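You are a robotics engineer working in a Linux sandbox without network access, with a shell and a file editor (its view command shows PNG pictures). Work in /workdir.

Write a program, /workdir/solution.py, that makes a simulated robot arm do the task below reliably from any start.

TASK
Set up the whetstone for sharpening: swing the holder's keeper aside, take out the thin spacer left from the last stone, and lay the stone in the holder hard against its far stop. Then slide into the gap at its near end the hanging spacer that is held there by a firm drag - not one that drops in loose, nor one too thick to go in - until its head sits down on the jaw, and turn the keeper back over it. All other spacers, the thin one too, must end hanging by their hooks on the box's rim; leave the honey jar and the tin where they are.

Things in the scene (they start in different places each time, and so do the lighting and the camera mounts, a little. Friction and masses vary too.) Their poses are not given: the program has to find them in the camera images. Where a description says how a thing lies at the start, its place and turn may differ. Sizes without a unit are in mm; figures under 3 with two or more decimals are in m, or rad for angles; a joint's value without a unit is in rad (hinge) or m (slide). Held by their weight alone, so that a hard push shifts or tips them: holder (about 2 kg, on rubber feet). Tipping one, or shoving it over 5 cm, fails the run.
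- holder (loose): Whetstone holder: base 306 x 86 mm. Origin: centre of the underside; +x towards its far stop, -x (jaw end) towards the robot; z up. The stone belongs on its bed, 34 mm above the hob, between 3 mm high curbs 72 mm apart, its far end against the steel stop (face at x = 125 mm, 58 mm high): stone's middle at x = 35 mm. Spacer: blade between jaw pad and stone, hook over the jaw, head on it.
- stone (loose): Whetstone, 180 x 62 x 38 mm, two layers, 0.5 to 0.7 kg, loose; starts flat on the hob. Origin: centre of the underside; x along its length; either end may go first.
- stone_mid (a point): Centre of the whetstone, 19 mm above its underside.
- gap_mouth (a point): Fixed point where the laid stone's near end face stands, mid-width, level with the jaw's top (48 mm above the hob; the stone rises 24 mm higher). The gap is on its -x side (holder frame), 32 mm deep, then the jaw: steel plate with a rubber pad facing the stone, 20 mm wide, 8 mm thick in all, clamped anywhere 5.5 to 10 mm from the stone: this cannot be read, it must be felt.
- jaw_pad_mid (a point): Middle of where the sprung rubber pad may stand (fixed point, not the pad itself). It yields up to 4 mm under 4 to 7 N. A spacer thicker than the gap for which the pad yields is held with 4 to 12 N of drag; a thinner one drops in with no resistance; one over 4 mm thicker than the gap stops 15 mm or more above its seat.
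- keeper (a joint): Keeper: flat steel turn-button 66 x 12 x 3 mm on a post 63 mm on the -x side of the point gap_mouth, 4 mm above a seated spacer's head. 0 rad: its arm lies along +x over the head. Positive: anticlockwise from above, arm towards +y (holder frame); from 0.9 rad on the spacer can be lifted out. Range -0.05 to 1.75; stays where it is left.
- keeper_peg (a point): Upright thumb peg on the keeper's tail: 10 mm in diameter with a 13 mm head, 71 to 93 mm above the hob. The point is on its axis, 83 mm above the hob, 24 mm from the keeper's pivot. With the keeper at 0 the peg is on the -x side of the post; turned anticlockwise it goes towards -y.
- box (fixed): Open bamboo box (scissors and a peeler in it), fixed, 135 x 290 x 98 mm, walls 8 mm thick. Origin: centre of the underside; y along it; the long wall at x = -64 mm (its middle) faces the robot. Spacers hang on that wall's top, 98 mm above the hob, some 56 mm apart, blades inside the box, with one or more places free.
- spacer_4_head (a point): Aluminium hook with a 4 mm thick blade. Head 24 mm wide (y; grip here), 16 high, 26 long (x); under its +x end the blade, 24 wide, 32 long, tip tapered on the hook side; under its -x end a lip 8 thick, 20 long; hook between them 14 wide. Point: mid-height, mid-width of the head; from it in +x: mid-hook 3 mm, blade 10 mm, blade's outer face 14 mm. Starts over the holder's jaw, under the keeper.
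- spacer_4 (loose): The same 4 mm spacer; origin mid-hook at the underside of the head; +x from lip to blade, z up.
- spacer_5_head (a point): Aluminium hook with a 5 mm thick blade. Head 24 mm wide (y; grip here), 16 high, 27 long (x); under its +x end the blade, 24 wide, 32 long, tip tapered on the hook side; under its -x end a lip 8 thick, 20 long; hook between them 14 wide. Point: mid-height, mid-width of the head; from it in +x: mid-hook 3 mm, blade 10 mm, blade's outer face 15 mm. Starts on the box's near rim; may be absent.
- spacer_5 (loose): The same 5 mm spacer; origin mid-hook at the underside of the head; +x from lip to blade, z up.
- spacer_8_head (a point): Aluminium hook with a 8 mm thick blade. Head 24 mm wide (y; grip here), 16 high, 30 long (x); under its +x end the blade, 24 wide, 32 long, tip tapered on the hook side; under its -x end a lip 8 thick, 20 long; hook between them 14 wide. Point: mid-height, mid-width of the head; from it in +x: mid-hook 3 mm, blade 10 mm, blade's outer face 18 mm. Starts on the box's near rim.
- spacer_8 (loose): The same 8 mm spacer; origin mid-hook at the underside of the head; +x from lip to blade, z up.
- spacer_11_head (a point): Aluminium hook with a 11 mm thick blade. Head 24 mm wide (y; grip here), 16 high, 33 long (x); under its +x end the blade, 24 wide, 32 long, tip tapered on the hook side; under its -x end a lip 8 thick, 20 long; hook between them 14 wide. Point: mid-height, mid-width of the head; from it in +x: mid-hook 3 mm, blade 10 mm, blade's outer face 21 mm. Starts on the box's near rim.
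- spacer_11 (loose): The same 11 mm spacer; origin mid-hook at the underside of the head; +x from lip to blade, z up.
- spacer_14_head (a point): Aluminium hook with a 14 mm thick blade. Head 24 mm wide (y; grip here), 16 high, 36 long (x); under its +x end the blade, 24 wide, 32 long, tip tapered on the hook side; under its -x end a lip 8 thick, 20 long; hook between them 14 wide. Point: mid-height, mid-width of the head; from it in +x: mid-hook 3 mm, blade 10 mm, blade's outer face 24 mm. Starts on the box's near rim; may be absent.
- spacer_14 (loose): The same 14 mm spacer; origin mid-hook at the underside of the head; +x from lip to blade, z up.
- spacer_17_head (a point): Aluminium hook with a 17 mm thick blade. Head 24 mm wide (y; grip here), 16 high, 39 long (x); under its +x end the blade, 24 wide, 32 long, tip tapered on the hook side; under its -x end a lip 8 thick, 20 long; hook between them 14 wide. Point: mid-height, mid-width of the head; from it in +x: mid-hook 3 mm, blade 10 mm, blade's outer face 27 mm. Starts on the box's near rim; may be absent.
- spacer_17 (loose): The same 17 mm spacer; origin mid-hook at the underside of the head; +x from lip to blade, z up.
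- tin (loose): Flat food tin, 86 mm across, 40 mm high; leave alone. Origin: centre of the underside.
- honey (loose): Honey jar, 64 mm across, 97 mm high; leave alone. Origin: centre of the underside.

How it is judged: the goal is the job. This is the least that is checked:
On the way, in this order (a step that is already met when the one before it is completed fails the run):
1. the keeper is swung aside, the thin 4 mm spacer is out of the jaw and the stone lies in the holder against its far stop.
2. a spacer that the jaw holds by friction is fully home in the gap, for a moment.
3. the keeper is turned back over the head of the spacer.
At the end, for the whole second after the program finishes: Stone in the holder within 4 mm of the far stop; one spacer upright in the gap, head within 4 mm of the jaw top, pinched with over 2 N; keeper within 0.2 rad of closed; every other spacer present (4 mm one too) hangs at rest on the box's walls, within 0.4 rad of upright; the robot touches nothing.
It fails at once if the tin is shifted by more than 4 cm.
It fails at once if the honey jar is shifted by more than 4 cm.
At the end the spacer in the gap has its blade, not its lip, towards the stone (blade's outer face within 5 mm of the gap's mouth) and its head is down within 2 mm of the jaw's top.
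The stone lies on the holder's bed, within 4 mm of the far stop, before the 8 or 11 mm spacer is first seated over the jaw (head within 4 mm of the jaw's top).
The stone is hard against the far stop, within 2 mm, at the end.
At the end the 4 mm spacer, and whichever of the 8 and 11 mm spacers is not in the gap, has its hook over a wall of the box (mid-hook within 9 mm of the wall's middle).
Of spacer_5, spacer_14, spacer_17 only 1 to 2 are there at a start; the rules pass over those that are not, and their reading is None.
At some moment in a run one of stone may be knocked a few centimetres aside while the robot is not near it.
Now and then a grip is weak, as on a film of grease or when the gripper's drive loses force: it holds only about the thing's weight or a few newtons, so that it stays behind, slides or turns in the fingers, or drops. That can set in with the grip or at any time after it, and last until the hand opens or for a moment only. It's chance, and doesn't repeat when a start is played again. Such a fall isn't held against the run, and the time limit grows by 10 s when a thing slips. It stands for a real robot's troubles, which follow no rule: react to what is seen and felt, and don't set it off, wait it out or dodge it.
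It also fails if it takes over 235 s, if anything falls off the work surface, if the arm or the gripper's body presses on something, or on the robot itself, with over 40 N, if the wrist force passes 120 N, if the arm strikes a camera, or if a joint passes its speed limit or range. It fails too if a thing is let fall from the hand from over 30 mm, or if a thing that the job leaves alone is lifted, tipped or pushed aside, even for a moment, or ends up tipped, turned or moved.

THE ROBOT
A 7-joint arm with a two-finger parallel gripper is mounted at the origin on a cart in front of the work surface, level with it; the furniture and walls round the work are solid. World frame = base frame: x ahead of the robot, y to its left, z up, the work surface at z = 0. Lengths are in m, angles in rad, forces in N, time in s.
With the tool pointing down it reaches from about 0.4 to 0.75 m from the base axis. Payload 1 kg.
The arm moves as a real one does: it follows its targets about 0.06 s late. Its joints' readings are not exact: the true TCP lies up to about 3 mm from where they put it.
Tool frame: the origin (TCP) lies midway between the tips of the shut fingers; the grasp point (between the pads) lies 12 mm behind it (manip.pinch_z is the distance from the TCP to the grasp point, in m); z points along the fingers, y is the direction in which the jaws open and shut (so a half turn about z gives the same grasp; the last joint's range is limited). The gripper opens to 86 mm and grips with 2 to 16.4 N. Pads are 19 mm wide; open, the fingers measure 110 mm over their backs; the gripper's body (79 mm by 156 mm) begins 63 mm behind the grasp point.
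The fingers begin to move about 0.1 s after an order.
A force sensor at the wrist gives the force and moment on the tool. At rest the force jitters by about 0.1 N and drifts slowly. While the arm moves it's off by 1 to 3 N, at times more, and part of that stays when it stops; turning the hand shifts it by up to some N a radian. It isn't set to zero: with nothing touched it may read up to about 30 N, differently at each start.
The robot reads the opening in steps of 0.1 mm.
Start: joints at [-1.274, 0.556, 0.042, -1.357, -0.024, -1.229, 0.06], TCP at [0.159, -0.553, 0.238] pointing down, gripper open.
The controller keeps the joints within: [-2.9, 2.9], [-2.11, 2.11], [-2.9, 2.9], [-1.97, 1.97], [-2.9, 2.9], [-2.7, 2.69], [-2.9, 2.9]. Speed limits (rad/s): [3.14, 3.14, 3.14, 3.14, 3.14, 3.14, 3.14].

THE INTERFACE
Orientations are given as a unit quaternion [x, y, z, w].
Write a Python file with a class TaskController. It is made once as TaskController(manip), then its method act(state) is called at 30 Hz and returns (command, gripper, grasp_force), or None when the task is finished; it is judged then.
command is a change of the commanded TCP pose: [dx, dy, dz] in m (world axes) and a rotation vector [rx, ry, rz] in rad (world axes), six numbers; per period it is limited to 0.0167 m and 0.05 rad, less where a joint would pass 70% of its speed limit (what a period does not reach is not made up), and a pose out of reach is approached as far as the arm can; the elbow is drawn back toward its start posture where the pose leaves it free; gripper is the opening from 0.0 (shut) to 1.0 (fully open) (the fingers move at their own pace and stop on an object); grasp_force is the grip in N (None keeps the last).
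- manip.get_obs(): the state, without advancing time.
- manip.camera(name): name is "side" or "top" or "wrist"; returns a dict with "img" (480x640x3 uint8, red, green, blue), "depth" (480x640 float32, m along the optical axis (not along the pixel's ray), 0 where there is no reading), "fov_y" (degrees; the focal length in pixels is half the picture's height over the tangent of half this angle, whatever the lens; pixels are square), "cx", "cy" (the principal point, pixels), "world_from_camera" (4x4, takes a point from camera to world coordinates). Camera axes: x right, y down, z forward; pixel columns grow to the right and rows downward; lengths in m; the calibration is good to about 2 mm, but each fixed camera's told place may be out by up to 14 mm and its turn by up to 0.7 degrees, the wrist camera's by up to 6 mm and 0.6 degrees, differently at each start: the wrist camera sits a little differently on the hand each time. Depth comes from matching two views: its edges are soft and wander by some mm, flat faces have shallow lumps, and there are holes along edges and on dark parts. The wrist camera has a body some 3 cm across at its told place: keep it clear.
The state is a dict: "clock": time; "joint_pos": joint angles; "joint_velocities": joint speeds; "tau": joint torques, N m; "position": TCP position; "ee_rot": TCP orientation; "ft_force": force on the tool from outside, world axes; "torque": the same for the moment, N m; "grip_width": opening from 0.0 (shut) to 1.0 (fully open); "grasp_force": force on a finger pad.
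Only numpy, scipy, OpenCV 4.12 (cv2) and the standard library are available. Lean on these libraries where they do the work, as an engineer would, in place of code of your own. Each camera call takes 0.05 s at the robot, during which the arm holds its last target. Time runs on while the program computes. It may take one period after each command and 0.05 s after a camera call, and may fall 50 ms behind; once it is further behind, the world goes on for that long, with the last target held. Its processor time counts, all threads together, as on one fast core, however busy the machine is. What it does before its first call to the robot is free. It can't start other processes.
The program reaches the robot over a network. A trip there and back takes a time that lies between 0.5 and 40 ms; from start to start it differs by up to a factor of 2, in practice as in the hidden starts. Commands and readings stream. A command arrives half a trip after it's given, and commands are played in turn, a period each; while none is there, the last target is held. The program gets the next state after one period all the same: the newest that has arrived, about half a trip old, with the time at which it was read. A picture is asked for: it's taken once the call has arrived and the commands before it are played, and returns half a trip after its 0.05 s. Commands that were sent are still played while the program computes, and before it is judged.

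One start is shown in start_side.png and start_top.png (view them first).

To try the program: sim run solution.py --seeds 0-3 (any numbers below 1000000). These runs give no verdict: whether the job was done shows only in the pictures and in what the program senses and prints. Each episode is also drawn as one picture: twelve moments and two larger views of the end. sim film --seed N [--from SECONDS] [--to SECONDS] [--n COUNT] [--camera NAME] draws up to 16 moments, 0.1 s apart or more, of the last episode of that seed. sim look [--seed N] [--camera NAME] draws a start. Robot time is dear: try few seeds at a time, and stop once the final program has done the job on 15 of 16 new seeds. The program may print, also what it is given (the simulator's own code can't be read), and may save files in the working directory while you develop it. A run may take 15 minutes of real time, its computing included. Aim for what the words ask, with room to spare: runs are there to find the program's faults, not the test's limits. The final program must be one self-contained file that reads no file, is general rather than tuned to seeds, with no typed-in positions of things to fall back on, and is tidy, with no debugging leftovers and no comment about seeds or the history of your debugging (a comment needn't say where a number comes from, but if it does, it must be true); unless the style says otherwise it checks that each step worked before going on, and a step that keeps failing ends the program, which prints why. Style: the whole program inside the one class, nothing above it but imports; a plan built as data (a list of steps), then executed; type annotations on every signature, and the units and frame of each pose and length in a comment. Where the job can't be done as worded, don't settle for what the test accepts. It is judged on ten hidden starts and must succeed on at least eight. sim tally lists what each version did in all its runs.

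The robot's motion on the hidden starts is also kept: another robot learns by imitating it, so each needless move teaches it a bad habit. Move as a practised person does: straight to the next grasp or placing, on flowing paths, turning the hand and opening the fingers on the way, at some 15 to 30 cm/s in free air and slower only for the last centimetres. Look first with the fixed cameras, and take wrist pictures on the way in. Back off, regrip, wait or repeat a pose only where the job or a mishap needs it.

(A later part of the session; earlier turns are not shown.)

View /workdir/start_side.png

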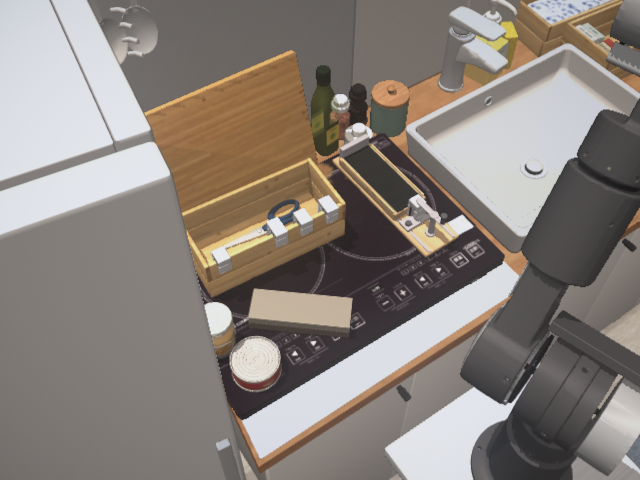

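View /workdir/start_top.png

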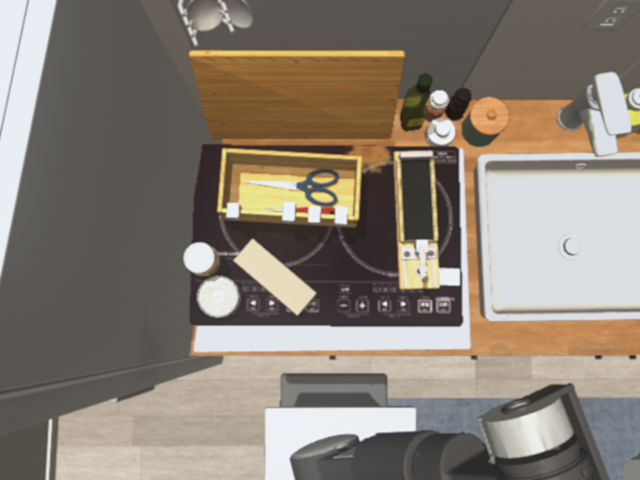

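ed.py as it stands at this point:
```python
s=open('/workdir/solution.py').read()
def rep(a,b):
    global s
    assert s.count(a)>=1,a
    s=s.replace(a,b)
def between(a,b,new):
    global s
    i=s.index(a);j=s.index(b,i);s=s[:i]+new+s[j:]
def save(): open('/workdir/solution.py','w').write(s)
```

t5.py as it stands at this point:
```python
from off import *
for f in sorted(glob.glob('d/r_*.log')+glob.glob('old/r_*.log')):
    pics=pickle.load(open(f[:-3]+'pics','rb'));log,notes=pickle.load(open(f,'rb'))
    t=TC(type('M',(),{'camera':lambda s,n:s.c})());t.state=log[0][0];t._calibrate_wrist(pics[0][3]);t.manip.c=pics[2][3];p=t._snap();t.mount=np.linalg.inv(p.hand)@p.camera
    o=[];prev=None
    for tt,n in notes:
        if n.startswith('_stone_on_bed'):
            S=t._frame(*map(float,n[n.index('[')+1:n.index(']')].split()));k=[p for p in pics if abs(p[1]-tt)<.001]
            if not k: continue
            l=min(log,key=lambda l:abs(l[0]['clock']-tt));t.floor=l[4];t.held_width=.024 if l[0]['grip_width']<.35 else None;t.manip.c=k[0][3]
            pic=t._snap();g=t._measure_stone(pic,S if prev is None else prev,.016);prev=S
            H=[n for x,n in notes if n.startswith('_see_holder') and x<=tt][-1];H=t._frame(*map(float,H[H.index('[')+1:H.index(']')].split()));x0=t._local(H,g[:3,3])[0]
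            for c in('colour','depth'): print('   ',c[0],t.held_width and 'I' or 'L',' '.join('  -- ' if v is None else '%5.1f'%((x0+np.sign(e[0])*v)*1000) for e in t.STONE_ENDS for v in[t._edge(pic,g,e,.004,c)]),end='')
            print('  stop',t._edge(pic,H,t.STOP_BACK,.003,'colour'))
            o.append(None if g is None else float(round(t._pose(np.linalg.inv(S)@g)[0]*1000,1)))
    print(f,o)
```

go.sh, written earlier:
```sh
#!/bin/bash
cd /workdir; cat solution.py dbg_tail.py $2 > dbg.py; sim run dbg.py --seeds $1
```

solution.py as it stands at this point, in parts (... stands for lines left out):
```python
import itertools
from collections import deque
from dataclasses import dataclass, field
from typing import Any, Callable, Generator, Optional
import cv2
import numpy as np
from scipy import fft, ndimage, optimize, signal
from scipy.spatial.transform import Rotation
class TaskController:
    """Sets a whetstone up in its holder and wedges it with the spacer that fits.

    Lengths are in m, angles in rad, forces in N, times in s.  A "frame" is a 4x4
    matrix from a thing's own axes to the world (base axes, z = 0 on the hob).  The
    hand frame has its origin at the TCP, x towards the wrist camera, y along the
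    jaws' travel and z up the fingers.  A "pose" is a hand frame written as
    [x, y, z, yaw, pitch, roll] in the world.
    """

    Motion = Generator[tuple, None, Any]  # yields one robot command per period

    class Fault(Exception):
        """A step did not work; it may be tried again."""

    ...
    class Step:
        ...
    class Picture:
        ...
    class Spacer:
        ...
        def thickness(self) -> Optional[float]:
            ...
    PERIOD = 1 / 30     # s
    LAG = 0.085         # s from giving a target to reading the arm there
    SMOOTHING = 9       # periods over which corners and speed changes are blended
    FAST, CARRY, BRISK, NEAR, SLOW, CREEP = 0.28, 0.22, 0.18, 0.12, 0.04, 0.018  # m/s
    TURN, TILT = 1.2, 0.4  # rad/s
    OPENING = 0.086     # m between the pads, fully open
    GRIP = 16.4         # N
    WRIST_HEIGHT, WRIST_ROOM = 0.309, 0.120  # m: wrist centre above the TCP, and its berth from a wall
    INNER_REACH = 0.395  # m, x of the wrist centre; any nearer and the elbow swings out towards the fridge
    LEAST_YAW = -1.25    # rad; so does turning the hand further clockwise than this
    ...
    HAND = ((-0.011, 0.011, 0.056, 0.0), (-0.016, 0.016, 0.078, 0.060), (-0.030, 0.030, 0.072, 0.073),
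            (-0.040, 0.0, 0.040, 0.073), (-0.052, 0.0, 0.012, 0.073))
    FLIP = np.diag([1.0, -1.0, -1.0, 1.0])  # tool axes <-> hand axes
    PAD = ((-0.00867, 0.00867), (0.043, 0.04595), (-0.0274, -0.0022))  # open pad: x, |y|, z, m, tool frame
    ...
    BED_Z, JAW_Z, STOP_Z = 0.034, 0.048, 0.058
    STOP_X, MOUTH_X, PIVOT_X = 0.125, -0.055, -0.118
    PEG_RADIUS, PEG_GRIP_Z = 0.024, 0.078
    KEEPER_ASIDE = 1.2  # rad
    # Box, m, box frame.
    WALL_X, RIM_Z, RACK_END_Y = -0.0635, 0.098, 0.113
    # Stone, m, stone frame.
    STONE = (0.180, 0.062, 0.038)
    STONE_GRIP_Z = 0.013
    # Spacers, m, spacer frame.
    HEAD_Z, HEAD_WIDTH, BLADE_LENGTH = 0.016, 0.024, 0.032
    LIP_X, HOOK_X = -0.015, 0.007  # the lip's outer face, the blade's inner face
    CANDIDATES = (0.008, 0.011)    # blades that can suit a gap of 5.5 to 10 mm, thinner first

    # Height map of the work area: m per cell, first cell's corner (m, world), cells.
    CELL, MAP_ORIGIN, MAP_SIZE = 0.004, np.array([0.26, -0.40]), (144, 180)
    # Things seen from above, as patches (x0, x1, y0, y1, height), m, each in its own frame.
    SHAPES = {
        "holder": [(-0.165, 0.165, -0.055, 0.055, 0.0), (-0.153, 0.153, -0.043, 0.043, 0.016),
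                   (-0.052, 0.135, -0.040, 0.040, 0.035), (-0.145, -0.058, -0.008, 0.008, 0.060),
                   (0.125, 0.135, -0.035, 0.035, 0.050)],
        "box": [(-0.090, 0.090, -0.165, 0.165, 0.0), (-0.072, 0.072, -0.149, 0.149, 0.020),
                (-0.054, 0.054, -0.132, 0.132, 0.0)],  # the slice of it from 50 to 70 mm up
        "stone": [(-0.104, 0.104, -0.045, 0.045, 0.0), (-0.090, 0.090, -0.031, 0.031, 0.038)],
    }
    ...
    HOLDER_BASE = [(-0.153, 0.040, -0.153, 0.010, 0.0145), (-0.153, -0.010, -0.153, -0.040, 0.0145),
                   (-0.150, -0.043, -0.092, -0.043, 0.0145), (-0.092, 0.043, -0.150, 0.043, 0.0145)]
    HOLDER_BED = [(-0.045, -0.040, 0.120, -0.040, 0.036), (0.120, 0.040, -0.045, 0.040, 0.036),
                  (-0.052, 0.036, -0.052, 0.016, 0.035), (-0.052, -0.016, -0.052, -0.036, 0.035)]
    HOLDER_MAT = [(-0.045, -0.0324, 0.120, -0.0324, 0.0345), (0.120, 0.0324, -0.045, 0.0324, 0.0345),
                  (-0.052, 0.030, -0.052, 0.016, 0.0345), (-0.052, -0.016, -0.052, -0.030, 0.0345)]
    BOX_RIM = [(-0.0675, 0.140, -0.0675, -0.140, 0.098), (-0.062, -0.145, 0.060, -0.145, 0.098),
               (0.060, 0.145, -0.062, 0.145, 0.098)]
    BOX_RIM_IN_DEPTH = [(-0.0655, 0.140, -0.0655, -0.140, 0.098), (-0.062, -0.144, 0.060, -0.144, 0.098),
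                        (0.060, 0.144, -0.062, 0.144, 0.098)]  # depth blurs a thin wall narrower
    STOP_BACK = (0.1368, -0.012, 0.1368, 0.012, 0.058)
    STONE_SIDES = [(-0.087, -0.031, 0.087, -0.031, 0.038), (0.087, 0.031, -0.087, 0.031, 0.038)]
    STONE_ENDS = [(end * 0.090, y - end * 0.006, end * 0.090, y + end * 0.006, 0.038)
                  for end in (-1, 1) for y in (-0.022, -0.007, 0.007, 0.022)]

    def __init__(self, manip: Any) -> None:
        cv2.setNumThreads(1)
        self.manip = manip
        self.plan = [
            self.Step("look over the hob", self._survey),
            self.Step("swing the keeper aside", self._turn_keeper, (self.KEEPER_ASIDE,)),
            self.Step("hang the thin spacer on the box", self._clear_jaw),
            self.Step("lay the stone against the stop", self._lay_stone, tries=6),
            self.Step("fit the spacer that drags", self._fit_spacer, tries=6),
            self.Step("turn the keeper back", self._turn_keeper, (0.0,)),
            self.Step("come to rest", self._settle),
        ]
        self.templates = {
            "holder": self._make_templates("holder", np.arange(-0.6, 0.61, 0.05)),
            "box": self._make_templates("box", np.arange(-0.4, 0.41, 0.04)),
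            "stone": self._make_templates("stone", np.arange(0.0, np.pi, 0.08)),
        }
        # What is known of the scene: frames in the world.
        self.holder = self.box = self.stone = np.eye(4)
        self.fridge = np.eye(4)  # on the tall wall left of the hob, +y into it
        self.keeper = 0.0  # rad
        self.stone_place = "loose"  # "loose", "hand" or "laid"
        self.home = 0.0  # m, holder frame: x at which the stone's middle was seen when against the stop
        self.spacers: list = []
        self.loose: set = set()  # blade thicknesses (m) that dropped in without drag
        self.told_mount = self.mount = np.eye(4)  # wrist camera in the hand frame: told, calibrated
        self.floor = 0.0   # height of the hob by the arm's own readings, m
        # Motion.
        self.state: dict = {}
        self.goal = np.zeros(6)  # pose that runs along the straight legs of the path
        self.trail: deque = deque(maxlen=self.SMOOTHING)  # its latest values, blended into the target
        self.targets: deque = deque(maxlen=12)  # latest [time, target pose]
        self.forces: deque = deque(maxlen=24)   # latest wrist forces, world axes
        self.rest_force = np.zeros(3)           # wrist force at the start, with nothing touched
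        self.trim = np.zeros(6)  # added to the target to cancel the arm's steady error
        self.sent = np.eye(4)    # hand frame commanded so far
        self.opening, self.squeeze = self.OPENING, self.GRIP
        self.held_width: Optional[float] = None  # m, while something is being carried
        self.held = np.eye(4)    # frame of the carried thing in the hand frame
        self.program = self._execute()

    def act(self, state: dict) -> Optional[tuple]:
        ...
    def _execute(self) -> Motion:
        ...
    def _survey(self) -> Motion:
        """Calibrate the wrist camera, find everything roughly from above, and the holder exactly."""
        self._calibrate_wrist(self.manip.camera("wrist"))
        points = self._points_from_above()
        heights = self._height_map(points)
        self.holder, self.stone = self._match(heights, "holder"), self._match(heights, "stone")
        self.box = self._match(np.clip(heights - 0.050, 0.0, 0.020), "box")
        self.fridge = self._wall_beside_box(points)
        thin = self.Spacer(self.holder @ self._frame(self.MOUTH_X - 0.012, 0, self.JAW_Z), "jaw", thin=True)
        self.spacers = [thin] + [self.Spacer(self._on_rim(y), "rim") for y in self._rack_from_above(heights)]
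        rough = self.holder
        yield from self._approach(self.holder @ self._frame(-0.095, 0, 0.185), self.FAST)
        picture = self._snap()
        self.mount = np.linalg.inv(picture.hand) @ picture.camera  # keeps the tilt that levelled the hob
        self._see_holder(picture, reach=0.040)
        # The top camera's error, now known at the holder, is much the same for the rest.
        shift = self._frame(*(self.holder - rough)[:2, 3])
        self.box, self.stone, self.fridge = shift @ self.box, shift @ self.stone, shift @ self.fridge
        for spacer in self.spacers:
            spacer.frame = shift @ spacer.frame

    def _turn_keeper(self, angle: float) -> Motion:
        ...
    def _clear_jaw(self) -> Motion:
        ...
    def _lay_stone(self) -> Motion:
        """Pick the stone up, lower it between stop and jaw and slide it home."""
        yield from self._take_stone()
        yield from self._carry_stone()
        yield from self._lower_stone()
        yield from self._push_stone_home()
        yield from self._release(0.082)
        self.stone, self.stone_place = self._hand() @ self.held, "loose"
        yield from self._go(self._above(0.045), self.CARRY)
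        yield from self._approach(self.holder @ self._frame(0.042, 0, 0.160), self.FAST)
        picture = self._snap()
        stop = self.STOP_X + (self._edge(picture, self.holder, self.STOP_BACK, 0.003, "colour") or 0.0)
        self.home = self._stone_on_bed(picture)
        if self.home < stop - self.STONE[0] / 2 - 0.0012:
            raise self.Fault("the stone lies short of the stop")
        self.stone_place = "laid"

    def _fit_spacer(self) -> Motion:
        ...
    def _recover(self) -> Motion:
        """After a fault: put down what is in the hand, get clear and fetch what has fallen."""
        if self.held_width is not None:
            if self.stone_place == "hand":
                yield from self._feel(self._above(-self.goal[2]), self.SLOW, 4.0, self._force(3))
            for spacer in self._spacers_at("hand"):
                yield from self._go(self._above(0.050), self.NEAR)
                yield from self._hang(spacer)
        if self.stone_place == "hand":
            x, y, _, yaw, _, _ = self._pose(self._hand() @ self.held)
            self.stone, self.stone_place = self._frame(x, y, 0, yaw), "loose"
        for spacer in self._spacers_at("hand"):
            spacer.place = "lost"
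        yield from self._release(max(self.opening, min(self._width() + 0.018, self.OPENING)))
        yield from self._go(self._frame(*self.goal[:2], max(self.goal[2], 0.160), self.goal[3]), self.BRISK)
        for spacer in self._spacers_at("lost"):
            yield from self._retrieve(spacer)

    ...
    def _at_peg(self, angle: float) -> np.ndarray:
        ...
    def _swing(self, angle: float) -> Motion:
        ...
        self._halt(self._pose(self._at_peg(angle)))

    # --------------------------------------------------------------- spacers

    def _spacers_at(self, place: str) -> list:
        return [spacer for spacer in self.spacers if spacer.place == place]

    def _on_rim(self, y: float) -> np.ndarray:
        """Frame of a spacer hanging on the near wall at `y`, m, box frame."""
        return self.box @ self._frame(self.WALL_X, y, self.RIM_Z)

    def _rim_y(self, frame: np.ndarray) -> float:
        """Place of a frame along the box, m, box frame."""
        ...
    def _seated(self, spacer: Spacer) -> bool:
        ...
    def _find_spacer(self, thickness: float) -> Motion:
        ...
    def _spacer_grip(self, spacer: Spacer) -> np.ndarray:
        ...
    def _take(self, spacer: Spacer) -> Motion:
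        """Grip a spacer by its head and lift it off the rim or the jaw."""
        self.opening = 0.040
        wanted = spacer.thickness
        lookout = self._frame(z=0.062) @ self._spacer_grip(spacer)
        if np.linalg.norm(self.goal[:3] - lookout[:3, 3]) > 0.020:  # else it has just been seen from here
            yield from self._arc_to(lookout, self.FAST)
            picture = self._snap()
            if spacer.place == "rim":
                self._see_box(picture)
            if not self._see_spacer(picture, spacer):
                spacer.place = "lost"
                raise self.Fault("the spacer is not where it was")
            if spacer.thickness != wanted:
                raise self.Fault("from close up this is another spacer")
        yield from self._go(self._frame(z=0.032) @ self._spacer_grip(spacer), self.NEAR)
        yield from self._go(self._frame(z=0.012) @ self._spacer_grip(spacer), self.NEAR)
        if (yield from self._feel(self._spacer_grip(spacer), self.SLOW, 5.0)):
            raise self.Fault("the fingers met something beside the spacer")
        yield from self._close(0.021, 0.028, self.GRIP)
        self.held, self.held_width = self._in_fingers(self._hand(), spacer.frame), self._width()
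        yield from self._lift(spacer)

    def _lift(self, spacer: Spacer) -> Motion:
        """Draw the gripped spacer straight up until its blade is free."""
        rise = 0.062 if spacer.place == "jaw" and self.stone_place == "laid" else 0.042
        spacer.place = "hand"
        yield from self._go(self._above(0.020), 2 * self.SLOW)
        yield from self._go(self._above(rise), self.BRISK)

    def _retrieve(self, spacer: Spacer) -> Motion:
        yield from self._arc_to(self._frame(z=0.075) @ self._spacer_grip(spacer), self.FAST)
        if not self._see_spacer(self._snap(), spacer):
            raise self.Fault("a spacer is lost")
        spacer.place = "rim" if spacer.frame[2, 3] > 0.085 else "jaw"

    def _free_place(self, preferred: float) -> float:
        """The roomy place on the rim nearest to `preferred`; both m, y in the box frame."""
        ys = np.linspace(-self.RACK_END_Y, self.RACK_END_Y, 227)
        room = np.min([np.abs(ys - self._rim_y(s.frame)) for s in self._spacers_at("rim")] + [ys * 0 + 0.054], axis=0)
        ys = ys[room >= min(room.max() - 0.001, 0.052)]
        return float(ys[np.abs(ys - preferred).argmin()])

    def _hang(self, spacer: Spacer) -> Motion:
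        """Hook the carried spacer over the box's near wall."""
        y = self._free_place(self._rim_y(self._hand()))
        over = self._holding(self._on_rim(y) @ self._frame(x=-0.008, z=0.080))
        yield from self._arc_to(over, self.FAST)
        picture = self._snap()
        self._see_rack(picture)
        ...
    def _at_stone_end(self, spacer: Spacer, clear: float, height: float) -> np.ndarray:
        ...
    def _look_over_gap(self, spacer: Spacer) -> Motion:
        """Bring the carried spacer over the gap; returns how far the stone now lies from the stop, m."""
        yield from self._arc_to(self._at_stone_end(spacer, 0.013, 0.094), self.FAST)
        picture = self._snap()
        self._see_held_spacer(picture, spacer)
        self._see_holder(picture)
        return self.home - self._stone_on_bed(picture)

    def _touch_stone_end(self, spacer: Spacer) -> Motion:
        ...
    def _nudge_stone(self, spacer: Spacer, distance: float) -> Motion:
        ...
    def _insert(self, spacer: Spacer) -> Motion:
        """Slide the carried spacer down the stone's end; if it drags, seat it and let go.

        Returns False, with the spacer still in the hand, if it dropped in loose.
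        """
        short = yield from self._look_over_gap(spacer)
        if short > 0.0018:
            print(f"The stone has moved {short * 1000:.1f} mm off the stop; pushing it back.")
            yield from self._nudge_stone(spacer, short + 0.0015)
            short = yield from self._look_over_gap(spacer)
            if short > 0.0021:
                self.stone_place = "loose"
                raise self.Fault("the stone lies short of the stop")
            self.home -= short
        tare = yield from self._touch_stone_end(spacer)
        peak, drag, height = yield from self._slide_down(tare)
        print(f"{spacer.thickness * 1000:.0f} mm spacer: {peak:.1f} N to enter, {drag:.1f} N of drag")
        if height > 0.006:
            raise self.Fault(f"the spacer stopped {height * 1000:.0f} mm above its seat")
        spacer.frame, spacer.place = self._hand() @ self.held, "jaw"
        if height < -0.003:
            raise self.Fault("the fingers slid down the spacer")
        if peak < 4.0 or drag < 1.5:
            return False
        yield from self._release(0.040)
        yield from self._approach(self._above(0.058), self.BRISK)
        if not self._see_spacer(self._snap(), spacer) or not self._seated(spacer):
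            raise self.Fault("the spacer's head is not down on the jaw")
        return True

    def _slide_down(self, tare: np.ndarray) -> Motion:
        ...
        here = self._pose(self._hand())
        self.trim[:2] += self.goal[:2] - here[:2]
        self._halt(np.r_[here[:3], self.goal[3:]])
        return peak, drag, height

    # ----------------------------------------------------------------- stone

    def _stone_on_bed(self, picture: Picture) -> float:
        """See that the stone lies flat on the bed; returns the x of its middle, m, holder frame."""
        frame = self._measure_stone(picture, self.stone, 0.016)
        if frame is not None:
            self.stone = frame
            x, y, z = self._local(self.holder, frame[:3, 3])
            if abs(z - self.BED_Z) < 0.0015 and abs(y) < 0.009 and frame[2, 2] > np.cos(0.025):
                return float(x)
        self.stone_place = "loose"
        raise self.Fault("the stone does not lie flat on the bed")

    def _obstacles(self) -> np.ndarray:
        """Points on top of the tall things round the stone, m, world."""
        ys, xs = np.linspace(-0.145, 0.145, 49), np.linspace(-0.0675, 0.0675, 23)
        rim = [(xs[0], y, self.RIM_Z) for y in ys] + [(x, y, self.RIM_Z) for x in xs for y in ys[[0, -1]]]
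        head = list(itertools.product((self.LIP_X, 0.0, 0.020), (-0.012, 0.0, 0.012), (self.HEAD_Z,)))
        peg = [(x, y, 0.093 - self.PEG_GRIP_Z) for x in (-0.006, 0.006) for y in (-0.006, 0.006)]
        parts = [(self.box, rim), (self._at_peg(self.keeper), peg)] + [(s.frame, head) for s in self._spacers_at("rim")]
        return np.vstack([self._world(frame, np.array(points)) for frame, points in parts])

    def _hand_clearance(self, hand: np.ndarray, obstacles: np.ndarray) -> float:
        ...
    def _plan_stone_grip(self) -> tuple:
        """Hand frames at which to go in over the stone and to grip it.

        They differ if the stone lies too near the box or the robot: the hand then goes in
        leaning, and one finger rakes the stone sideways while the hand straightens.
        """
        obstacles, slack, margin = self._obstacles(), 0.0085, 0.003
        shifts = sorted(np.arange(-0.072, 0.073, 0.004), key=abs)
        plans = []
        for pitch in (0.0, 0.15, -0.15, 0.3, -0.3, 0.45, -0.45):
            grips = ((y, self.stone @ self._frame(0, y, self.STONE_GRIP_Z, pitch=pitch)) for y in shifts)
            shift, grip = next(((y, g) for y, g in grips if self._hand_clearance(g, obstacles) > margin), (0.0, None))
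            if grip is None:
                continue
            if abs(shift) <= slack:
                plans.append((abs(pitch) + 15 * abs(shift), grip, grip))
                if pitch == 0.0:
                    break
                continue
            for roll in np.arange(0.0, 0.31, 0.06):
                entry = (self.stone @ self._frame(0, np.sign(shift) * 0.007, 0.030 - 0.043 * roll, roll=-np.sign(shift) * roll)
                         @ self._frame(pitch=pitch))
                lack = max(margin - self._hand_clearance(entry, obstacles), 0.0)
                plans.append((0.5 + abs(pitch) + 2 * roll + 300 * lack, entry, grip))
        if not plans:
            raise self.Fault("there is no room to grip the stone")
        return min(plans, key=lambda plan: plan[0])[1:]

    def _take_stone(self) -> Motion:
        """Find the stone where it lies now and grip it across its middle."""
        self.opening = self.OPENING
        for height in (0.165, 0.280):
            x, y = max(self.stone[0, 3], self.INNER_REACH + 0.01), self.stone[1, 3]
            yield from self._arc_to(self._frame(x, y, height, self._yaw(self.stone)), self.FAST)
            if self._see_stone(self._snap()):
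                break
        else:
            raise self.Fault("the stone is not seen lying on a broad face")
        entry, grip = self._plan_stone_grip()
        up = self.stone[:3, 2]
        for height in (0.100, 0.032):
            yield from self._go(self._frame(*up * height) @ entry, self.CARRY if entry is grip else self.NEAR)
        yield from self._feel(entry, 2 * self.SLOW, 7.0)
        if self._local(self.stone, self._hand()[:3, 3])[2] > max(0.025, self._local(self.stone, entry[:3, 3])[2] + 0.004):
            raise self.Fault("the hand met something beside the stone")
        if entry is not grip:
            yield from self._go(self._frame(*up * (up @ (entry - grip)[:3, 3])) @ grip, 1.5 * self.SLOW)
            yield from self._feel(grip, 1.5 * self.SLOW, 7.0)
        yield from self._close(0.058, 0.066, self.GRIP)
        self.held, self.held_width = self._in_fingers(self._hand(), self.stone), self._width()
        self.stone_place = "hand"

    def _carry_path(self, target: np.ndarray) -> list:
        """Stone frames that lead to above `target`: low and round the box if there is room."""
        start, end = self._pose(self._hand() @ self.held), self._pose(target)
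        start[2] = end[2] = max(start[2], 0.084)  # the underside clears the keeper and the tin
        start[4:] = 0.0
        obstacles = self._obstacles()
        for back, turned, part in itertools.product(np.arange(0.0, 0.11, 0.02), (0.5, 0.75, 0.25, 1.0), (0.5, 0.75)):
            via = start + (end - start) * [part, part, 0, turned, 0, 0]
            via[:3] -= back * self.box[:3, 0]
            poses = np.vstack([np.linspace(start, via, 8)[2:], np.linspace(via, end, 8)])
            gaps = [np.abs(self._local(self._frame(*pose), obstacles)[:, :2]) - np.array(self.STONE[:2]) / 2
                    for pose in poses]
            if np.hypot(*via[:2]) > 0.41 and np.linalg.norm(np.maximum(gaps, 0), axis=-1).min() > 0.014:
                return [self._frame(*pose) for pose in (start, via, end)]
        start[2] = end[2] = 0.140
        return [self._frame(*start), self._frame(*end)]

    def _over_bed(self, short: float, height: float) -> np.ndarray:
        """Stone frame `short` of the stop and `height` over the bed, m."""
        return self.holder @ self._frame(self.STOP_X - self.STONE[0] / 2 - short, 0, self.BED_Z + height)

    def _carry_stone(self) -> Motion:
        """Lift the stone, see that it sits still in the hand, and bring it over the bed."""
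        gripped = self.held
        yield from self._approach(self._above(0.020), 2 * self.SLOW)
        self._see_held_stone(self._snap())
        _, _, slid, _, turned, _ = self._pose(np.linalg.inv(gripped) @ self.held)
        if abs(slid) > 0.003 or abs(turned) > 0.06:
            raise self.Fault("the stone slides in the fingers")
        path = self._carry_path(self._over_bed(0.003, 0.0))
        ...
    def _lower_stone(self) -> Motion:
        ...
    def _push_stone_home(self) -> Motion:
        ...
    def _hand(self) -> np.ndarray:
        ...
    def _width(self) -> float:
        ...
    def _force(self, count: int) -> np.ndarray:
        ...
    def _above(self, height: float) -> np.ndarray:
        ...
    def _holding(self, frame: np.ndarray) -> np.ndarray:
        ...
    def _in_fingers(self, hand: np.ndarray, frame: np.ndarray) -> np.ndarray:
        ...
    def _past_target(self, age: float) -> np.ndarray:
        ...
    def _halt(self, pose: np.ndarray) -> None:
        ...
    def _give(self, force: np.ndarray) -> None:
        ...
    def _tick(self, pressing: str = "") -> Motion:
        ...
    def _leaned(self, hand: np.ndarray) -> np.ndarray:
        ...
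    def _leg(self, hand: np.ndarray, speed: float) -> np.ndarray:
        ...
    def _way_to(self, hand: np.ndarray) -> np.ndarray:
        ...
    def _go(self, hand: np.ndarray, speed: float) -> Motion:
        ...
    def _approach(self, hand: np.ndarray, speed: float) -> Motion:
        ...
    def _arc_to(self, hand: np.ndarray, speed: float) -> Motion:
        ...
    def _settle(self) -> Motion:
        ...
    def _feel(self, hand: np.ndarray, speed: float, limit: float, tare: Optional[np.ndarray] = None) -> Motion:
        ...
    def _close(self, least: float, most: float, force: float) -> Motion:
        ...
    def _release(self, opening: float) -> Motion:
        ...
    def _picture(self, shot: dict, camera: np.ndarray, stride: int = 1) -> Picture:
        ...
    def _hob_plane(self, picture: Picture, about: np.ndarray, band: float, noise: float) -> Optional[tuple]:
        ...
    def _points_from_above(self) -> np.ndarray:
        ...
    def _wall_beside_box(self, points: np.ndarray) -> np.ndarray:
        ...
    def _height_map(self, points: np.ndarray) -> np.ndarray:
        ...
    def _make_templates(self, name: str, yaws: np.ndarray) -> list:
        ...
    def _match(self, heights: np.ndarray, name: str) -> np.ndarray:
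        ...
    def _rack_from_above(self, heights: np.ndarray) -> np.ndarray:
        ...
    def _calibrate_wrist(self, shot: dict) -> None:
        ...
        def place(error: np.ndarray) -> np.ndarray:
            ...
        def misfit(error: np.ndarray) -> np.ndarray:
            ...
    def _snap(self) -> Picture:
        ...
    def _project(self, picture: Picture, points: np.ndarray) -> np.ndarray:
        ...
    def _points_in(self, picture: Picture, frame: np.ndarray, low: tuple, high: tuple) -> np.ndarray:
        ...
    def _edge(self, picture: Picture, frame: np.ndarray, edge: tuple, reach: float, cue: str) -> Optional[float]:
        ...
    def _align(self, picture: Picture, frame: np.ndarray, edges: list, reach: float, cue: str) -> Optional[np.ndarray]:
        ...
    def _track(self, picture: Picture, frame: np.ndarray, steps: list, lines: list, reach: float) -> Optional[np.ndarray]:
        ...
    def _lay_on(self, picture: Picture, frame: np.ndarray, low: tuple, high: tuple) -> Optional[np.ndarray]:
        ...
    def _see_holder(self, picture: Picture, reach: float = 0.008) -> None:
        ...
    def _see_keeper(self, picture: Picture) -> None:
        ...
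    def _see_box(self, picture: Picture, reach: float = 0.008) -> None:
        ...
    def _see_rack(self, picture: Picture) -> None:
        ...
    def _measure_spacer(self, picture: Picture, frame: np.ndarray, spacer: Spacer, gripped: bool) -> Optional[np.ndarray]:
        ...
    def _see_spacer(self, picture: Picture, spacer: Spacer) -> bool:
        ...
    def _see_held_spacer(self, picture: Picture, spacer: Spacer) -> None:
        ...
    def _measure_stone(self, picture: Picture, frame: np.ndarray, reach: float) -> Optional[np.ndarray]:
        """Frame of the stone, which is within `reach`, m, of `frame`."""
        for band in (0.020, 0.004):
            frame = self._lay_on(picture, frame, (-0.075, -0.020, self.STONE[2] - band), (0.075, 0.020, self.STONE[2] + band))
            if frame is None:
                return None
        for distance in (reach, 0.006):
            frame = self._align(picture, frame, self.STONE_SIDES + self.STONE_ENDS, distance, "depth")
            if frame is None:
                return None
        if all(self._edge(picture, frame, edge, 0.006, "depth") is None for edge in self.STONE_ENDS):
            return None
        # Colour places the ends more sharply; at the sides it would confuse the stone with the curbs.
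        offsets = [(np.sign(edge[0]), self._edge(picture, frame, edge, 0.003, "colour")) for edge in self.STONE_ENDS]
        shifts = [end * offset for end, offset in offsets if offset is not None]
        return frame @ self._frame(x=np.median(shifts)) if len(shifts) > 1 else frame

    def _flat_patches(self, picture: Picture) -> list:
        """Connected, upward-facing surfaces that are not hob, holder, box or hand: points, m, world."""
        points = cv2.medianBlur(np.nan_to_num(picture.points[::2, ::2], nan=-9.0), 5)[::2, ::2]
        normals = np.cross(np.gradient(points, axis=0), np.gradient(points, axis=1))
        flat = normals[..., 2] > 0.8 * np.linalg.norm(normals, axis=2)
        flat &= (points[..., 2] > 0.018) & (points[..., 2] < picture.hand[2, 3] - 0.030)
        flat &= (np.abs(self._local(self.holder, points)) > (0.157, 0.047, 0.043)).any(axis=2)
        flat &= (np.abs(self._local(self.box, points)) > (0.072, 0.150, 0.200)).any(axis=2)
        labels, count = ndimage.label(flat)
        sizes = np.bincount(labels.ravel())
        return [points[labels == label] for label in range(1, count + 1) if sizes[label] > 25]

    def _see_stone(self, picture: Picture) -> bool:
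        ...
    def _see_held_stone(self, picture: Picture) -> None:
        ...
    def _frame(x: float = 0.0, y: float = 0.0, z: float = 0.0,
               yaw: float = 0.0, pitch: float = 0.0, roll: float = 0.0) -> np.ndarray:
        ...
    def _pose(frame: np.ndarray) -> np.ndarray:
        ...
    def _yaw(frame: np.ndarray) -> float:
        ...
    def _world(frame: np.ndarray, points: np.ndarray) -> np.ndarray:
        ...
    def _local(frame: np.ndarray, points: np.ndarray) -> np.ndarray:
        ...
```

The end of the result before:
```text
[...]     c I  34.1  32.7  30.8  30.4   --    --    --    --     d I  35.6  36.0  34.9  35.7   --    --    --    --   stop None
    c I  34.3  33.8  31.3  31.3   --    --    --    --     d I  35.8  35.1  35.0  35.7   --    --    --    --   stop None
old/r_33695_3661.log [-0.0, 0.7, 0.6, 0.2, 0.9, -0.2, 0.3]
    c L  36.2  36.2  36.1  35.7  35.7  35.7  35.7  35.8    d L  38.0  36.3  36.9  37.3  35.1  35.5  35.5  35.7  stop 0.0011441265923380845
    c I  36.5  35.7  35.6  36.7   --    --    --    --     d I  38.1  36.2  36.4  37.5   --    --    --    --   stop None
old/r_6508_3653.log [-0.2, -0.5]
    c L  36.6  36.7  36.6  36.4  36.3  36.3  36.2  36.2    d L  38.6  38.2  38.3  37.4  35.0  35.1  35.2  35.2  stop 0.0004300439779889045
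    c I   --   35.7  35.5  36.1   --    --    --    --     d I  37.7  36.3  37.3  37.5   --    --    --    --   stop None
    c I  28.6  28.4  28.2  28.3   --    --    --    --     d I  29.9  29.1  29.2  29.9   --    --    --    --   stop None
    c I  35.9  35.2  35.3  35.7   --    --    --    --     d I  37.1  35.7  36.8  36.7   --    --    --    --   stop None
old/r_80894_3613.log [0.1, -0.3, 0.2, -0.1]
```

```bash
cd /workdir && python3 - <<'E'
from ed import *
between("    STONE_ENDS = ","    def __init__",'''    STONE_NEAR_END = [(-0.0887, y + 0.006, -0.0887, y - 0.006, 0.038) for y in (-0.022, -0.007, 0.007, 0.022)]
    STONE_FAR_END = [(0.0887, y - 0.006, 0.0887, y + 0.006, 0.038) for y in (-0.022, -0.007, 0.007, 0.022)]

''')
rep("    STONE_SIDES = ","    # Depth blurs the stone a little shorter; its ends are in pieces, as a spacer may hide some.\n    STONE_SIDES = ")
rep("self._align(picture, frame, self.STONE_SIDES + self.STONE_ENDS, distance, \"depth\")","self._align(picture, frame, self.STONE_SIDES + self.STONE_NEAR_END + self.STONE_FAR_END,\n                                distance, \"depth\")")
between("        if all(self._edge(picture, frame, edge, 0.006","    def _flat_patches",'''        # Colour places the far end more sharply; elsewhere it would confuse the stone with the curbs or the jaw.
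        far = self._end_of_stone(picture, frame, self.STONE_FAR_END, "colour")
        return frame if far is None else frame @ self._frame(x=far - self.STONE[0] / 2)

    def _end_of_stone(self, picture: Picture, frame: np.ndarray, edges: list, cue: str) -> Optional[float]:
        """Where an end of the stone is seen: x, m, in `frame`."""
        offsets = [self._edge(picture, frame, edge, 0.004, cue) for edge in edges]
        seen = [offset for offset in offsets if offset is not None]
        return float(edges[0][0] + np.sign(edges[0][0]) * np.median(seen)) if seen else None

''')
between("    def _stone_on_bed","    def _obstacles",'''    def _stone_on_bed(self, picture: Picture) -> float:
        """See that the stone lies flat on the bed; returns the x of its near end, m, holder frame."""
        frame = self._measure_stone(picture, self.stone, 0.016)
        if frame is not None:
            self.stone = frame
            x, y, z = self._local(self.holder, frame[:3, 3])
            end = self._end_of_stone(picture, frame, self.STONE_NEAR_END, "depth")
            if end is not None and abs(z - self.BED_Z) < 0.0015 and abs(y) < 0.009 and frame[2, 2] > np.cos(0.025):
                return float(x + end)
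        self.stone_place = "loose"
        raise self.Fault("the stone is not seen lying flat on the bed")

''')
rep("""        self.home = self._stone_on_bed(picture)
        if self.home < stop - self.STONE[0] / 2 - 0.0012:
""","""        self.home = self._stone_on_bed(picture)
        if self._local(self.holder, self.stone[:3, 3])[0] < stop - self.STONE[0] / 2 - 0.0013:
""")
rep("x at which the stone's middle was seen when against the stop","x at which the stone's near end was seen after laying")
rep("        if short > 0.0018:","        if short > 0.0020:")
rep("if short > 0.0021:","if short > 0.0024:")
save()
s=open('t5.py').read()
i=s.index("            for c in(");j=s.index("            o.append")
s=s[:i]+"            e=t._end_of_stone(pic,g,t.STONE_NEAR_END,'depth');o.append(('I' if t.held_width else 'L')+' %.1f %.1f'%(x0*1000,(x0+e+.09)*1000));continue\n"+s[j:]
open('t5.py','w').write(s)
E
python3 t5.py
```

```text
d/r_14904_3908.log ['L 34.8 35.6', 'I 33.4 34.6', 'I 34.9 36.3']
d/r_17312_3848.log ['L 36.6 37.7', 'I 36.1 37.7']
d/r_28525_3845.log ['L 36.0 38.4', 'I 35.9 37.2', 'I 28.3 29.5', 'I 28.0 29.3', 'I 35.5 36.9']
d/r_33695_3847.log ['L 35.3 36.3', 'L 35.2 36.1', 'I 34.3 35.6', 'I 34.5 35.8']
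d/r_44852_3897.log ['L 35.8 37.4', 'I 35.2 36.4']
d/r_56204_3850.log ['L 34.3 37.3', 'I 34.5 35.8']
old/r_10124_3616.log ['L 36.4 38.0', 'I 36.3 37.5', 'I 36.5 37.8']
old/r_25300_3614.log ['L 36.5 37.5', 'I 36.0 37.3']
old/r_28525_3610.log ['L 36.0 38.4', 'I 35.6 37.0', 'I 35.7 37.1']
old/r_33695_3661.log ['L 35.7 36.9', 'I 34.6 36.1', 'I 34.6 35.8', 'I 34.5 35.8', 'L 35.8 37.0', 'I 34.5 35.8', 'I 34.1 35.4']
old/r_6508_3653.log ['L 35.7 37.3', 'I 35.8 37.1']
old/r_80894_3613.log ['L 36.3 38.4', 'I 36.0 37.5', 'I 28.4 29.7', 'I 35.5 36.9']
```

```bash
cd /workdir && python3 - <<'E'
from ed import *
rep("        return self.home - self._stone_on_bed(picture)\n","        return self.home - self._stone_on_bed(picture) - 0.0009  # from here the end reads that much nearer\n")
rep("if short > 0.0020:","if short > 0.0011:")
rep("if short > 0.0024:","if short > 0.0015:")
rep("short + 0.0015)","short + 0.002)")
between("    def _retrieve(","    def _free_place",'''    def _retrieve(self, spacer: Spacer) -> Motion:
        """Look for a spacer that left the fingers, on the jaw or the rim, whichever was nearer."""
        jaw, rim = self._on_jaw(), self._on_rim(self._rim_y(spacer.frame))
        on_jaw = np.linalg.norm((jaw - spacer.frame)[:2, 3]) < np.linalg.norm((rim - spacer.frame)[:2, 3])
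        place, frame = ("jaw", jaw) if on_jaw else ("rim", rim)
        yield from self._arc_to(self._frame(z=0.080) @ frame, self.FAST)
        picture = self._snap()
        for height in (0.0, 0.018):  # m above its seat: a thick blade may stand on the pad
            found = self._measure_spacer(picture, self._frame(z=height) @ frame, spacer, gripped=False)
            if found is not None:
                spacer.frame, spacer.place = found, place
                return
        raise self.Fault("a spacer has fallen where it cannot be gripped by its head")

''')
rep("""            spacer.place = "lost"
        yield from self._release(max""","""            spacer.frame, spacer.place = self._hand() @ self.held, "lost"
        yield from self._release(max""")
rep("""        thin = self.Spacer(self.holder @ self._frame(self.MOUTH_X - 0.012, 0, self.JAW_Z), "jaw", thin=True)
        self.spacers = [thin] + [self.Spacer(self._on_rim(y), "rim") for y in self._rack_from_above(heights)]
""","""        self.spacers = [self.Spacer(self._on_jaw(), "jaw", thin=True)]
        self.spacers += [self.Spacer(self._on_rim(y), "rim") for y in self._rack_from_above(heights)]
""")
rep("    def _on_rim(self",'''    def _on_jaw(self) -> np.ndarray:
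        """Rough frame of a spacer seated on the jaw."""
        return self.holder @ self._frame(self.MOUTH_X - 0.012, 0, self.JAW_Z)

    def _on_rim(self''')
rep("HEAD_Z, HEAD_WIDTH, BLADE_LENGTH = 0.016, 0.024, 0.032","HEAD_Z, BLADE_LENGTH = 0.016, 0.032")
save()
E
python3 - <<'E'
import ast,re
s=open('/workdir/solution.py').read();t=ast.parse(s)
for n in ast.walk(t):
    if isinstance(n,ast.FunctionDef):
        if not ast.get_docstring(n): print('nodoc',n.name,n.lineno)
        if n.returns is None or any(a.annotation is None for a in n.args.args if a.arg!='self'): print('ann',n.name)
        if len(re.findall(r'\b'+n.name+r'\b',s))<2: print('unused',n.name)
for c in set(re.findall(r'\b[A-Z][A-Z_]{2,}\b',s)):
    if len(re.findall(r'\b'+c+r'\b',s))<2: print('const',c)
for i,l in enumerate(s.split('\n'),1):
    if len(l)>120: print(i,len(l),l)
E
```

```text
nodoc __init__ 118
unused __init__
nodoc act 159
unused act
nodoc _spacers_at 316
nodoc _seated 331
nodoc _see_holder 1062
nodoc _see_box 1083
nodoc _see_spacer 1133
nodoc _see_held_spacer 1139
nodoc _see_held_stone 1200
nodoc _frame 1209
nodoc _pose 1217
nodoc _yaw 1221
nodoc misfit 947
const MORPH_OPEN
const RGB
const CHAIN_APPROX_SIMPLE
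const INTER_NEAREST
const INTER_LINEAR
const RETR_EXTERNAL
578 127                 entry = (self.stone @ self._frame(0, np.sign(shift) * 0.007, 0.030 - 0.043 * roll, roll=-np.sign(shift) * roll)
601 122         if self._local(self.stone, self._hand()[:3, 3])[2] > max(0.025, self._local(self.stone, entry[:3, 3])[2] + 0.004):
1038 122     def _track(self, picture: Picture, frame: np.ndarray, steps: list, lines: list, reach: float) -> Optional[np.ndarray]:
1109 122     def _measure_spacer(self, picture: Picture, frame: np.ndarray, spacer: Spacer, gripped: bool) -> Optional[np.ndarray]:
1117 122         head = self._points_in(picture, top, (-0.024, -0.008, self.HEAD_Z - 0.0015), (0.034, 0.008, self.HEAD_Z + 0.0015))
1130 122         head = self._points_in(picture, top, (-0.011, -0.019, self.HEAD_Z - 0.0015), (0.007, 0.019, self.HEAD_Z + 0.0015))
1148 126             frame = self._lay_on(picture, frame, (-0.075, -0.020, self.STONE[2] - band), (0.075, 0.020, self.STONE[2] + band))
```

```bash
cd /workdir && python3 - <<'E'
from ed import *
import ed,re
def doc(name,text,ind=8):
    m=re.search(r'def '+name+r'\((.|\n)*?\) -> [^\n]*:\n',ed.s);ed.s=ed.s[:m.end()]+' '*ind+'"""'+text+'"""\n'+ed.s[m.end():]
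doc('act','Take in the state and return the next command, or None when finished.')
doc('_spacers_at','The spacers now at "rim", "jaw", "hand" or "lost".')
doc('_seated',"Whether the spacer's head is down on the middle of the jaw.")
doc('_see_holder',"Refine the holder's frame, which is right to within `reach`, m.")
doc('_see_box',"Refine the box's frame, which is right to within `reach`, m.")
doc('_see_spacer','Refine the frame of a resting spacer; False if it is not there.')
doc('_see_held_spacer','Measure how the spacer sits in the fingers.')
doc('_see_held_stone','Measure how the stone sits in the fingers.')
doc('_frame','Frame at x, y, z, m, turned by yaw, then pitch, then roll, rad, about its own axes.')
doc('_pose','A frame as [x, y, z, yaw, pitch, roll], m and rad.')
doc('_yaw',"Heading of a frame's x axis, rad, world.")
doc('misfit','Outline of the pads as predicted less as seen, px.',12)
between("        obstacles, slack, margin = self._obstacles()","    def _take_stone",'''        obstacles = self._obstacles()
        slack, margin = 0.0085, 0.003  # m: how far off-centre the open hand can be; berth from obstacles
        shifts = sorted(np.arange(-0.072, 0.073, 0.004), key=abs)  # m, y in the stone frame
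        plans = []
        for pitch in (0.0, 0.15, -0.15, 0.3, -0.3, 0.45, -0.45):
            grips = ((y, self.stone @ self._frame(0, y, self.STONE_GRIP_Z, pitch=pitch)) for y in shifts)
            shift, grip = next(((y, g) for y, g in grips if self._hand_clearance(g, obstacles) > margin), (0.0, None))
            if grip is None:
                continue
            if abs(shift) <= slack:
                if pitch == 0.0:
                    return grip, grip
                plans.append((abs(pitch) + 15 * abs(shift), grip, grip))
                continue
            side = np.sign(shift)
            for roll in np.arange(0.0, 0.31, 0.06):
                entry = (self.stone @ self._frame(0, side * 0.007, 0.030 - self.OPENING / 2 * roll, roll=-side * roll)
                         @ self._frame(pitch=pitch))
                lack = max(margin - self._hand_clearance(entry, obstacles), 0.0)
                plans.append((0.5 + abs(pitch) + 2 * roll + 300 * lack, entry, grip))
        if not plans:
            raise self.Fault("there is no room to grip the stone")
        return min(plans, key=lambda plan: plan[0])[1:]

''')
rep("""        if self._local(self.stone, self._hand()[:3, 3])[2] > max(0.025, self._local(self.stone, entry[:3, 3])[2] + 0.004):
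""","""        reached, wanted = self._local(self.stone, np.array([self._hand()[:3, 3], entry[:3, 3]]))[:, 2]
        if reached > max(0.025, wanted + 0.004):
""")
rep("steps: list, lines: list, reach: float) -> Optional","steps: list, lines: list,\n               reach: float) -> Optional")
rep("spacer: Spacer, gripped: bool) -> Optional","spacer: Spacer,\n                        gripped: bool) -> Optional")
rep("        head = self._points_in(picture, top, (-0.024, -0.008, self.HEAD_Z - 0.0015), (0.034, 0.008, self.HEAD_Z + 0.0015))","        low, high = self.HEAD_Z - 0.0015, self.HEAD_Z + 0.0015\n        head = self._points_in(picture, top, (-0.024, -0.008, low), (0.034, 0.008, high))")
rep("(-0.011, -0.019, self.HEAD_Z - 0.0015), (0.007, 0.019, self.HEAD_Z + 0.0015))","(-0.011, -0.019, low), (0.007, 0.019, high))")
rep("""        for band in (0.020, 0.004):
            frame = self._lay_on(picture, frame, (-0.075, -0.020, self.STONE[2] - band), (0.075, 0.020, self.STONE[2] + band))""","""        top = self.STONE[2]
        for band in (0.020, 0.004):
            frame = self._lay_on(picture, frame, (-0.075, -0.020, top - band), (0.075, 0.020, top + band))""")
rep("""        if height > 0.006:
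""","""        if height > 0.006:
            self.loose.clear()  # if this one is too thick, the thinner one deserves another try
""")
rep("""    [x, y, z, yaw, pitch, roll] in the world.
""","""    [x, y, z, yaw, pitch, roll] in the world.  In `a @ _frame(...)` the offsets are in
    the frame `a`; in `_frame(...) @ a` they are along the world axes.
""")
save()
E
python3 pg.py 1; awk 'length>120' solution.py; rm old/*; mv d/r_* old; time ./go.sh 3,26,28,30
```

```text
seed 3: ran (49.48 s, 0.1 s of it while the program computed)
  peaks (forces smoothed over 0.04 s; joint_speed as a share of its limit): {'wrist_N': 13.55, 'joint_speed': 0.47}
  printed:
    /workdir/d/r_28525_4174
    8 mm spacer: 1.5 N to enter, 0.6 N of drag
    The stone has moved 7.9 mm off the stop; pushing it back.
    11 mm spacer: 10.0 N to enter, 7.4 N of drag
    Done after 48.2 s.
seed 26: ran (33.68 s)
  peaks (forces smoothed over 0.04 s; joint_speed as a share of its limit): {'wrist_N': 11.47, 'joint_speed': 0.42}
  printed:
    /workdir/d/r_33695_4172
    8 mm spacer: 5.9 N to enter, 4.6 N of drag
    Done after 32.4 s.
seed 28: ran (34.63 s)
  peaks (forces smoothed over 0.04 s; joint_speed as a share of its limit): {'wrist_N': 11.45, 'joint_speed': 0.45}
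  printed:
    /workdir/d/r_56204_4175
    8 mm spacer: 5.1 N to enter, 3.9 N of drag
    Done after 33.3 s.
seed 30: ran (34.93 s)
  peaks (forces smoothed over 0.04 s; joint_speed as a share of its limit): {'wrist_N': 12.66, 'joint_speed': 0.39}
  printed:
    /workdir/d/r_14904_4173
    8 mm spacer: 6.8 N to enter, 5.3 N of drag
    Done after 33.6 s.
seed 3 drawn, picture: /workdir/pics/film_74_3.png
seed 26 drawn, picture: /workdir/pics/film_74_26.png
seed 28 drawn, picture: /workdir/pics/film_74_28.png
seed 30 drawn, picture: /workdir/pics/film_74_30.png
4 run
Traceback (most recent call last):
  File "/workdir/pg.py", line 1, in <module>
    from mp import *
  File "/workdir/mp.py", line 4, in <module>
    log,_=pickle.load(open(glob.glob('d/r_*2659.log')[0],'rb'))
                           ~~~~~~~~~~~~~~~~~~~~~~~~~~^^^
IndexError: list index out of range

real	2m0.122s
user	0m0.070s
sys	0m0.006s
```

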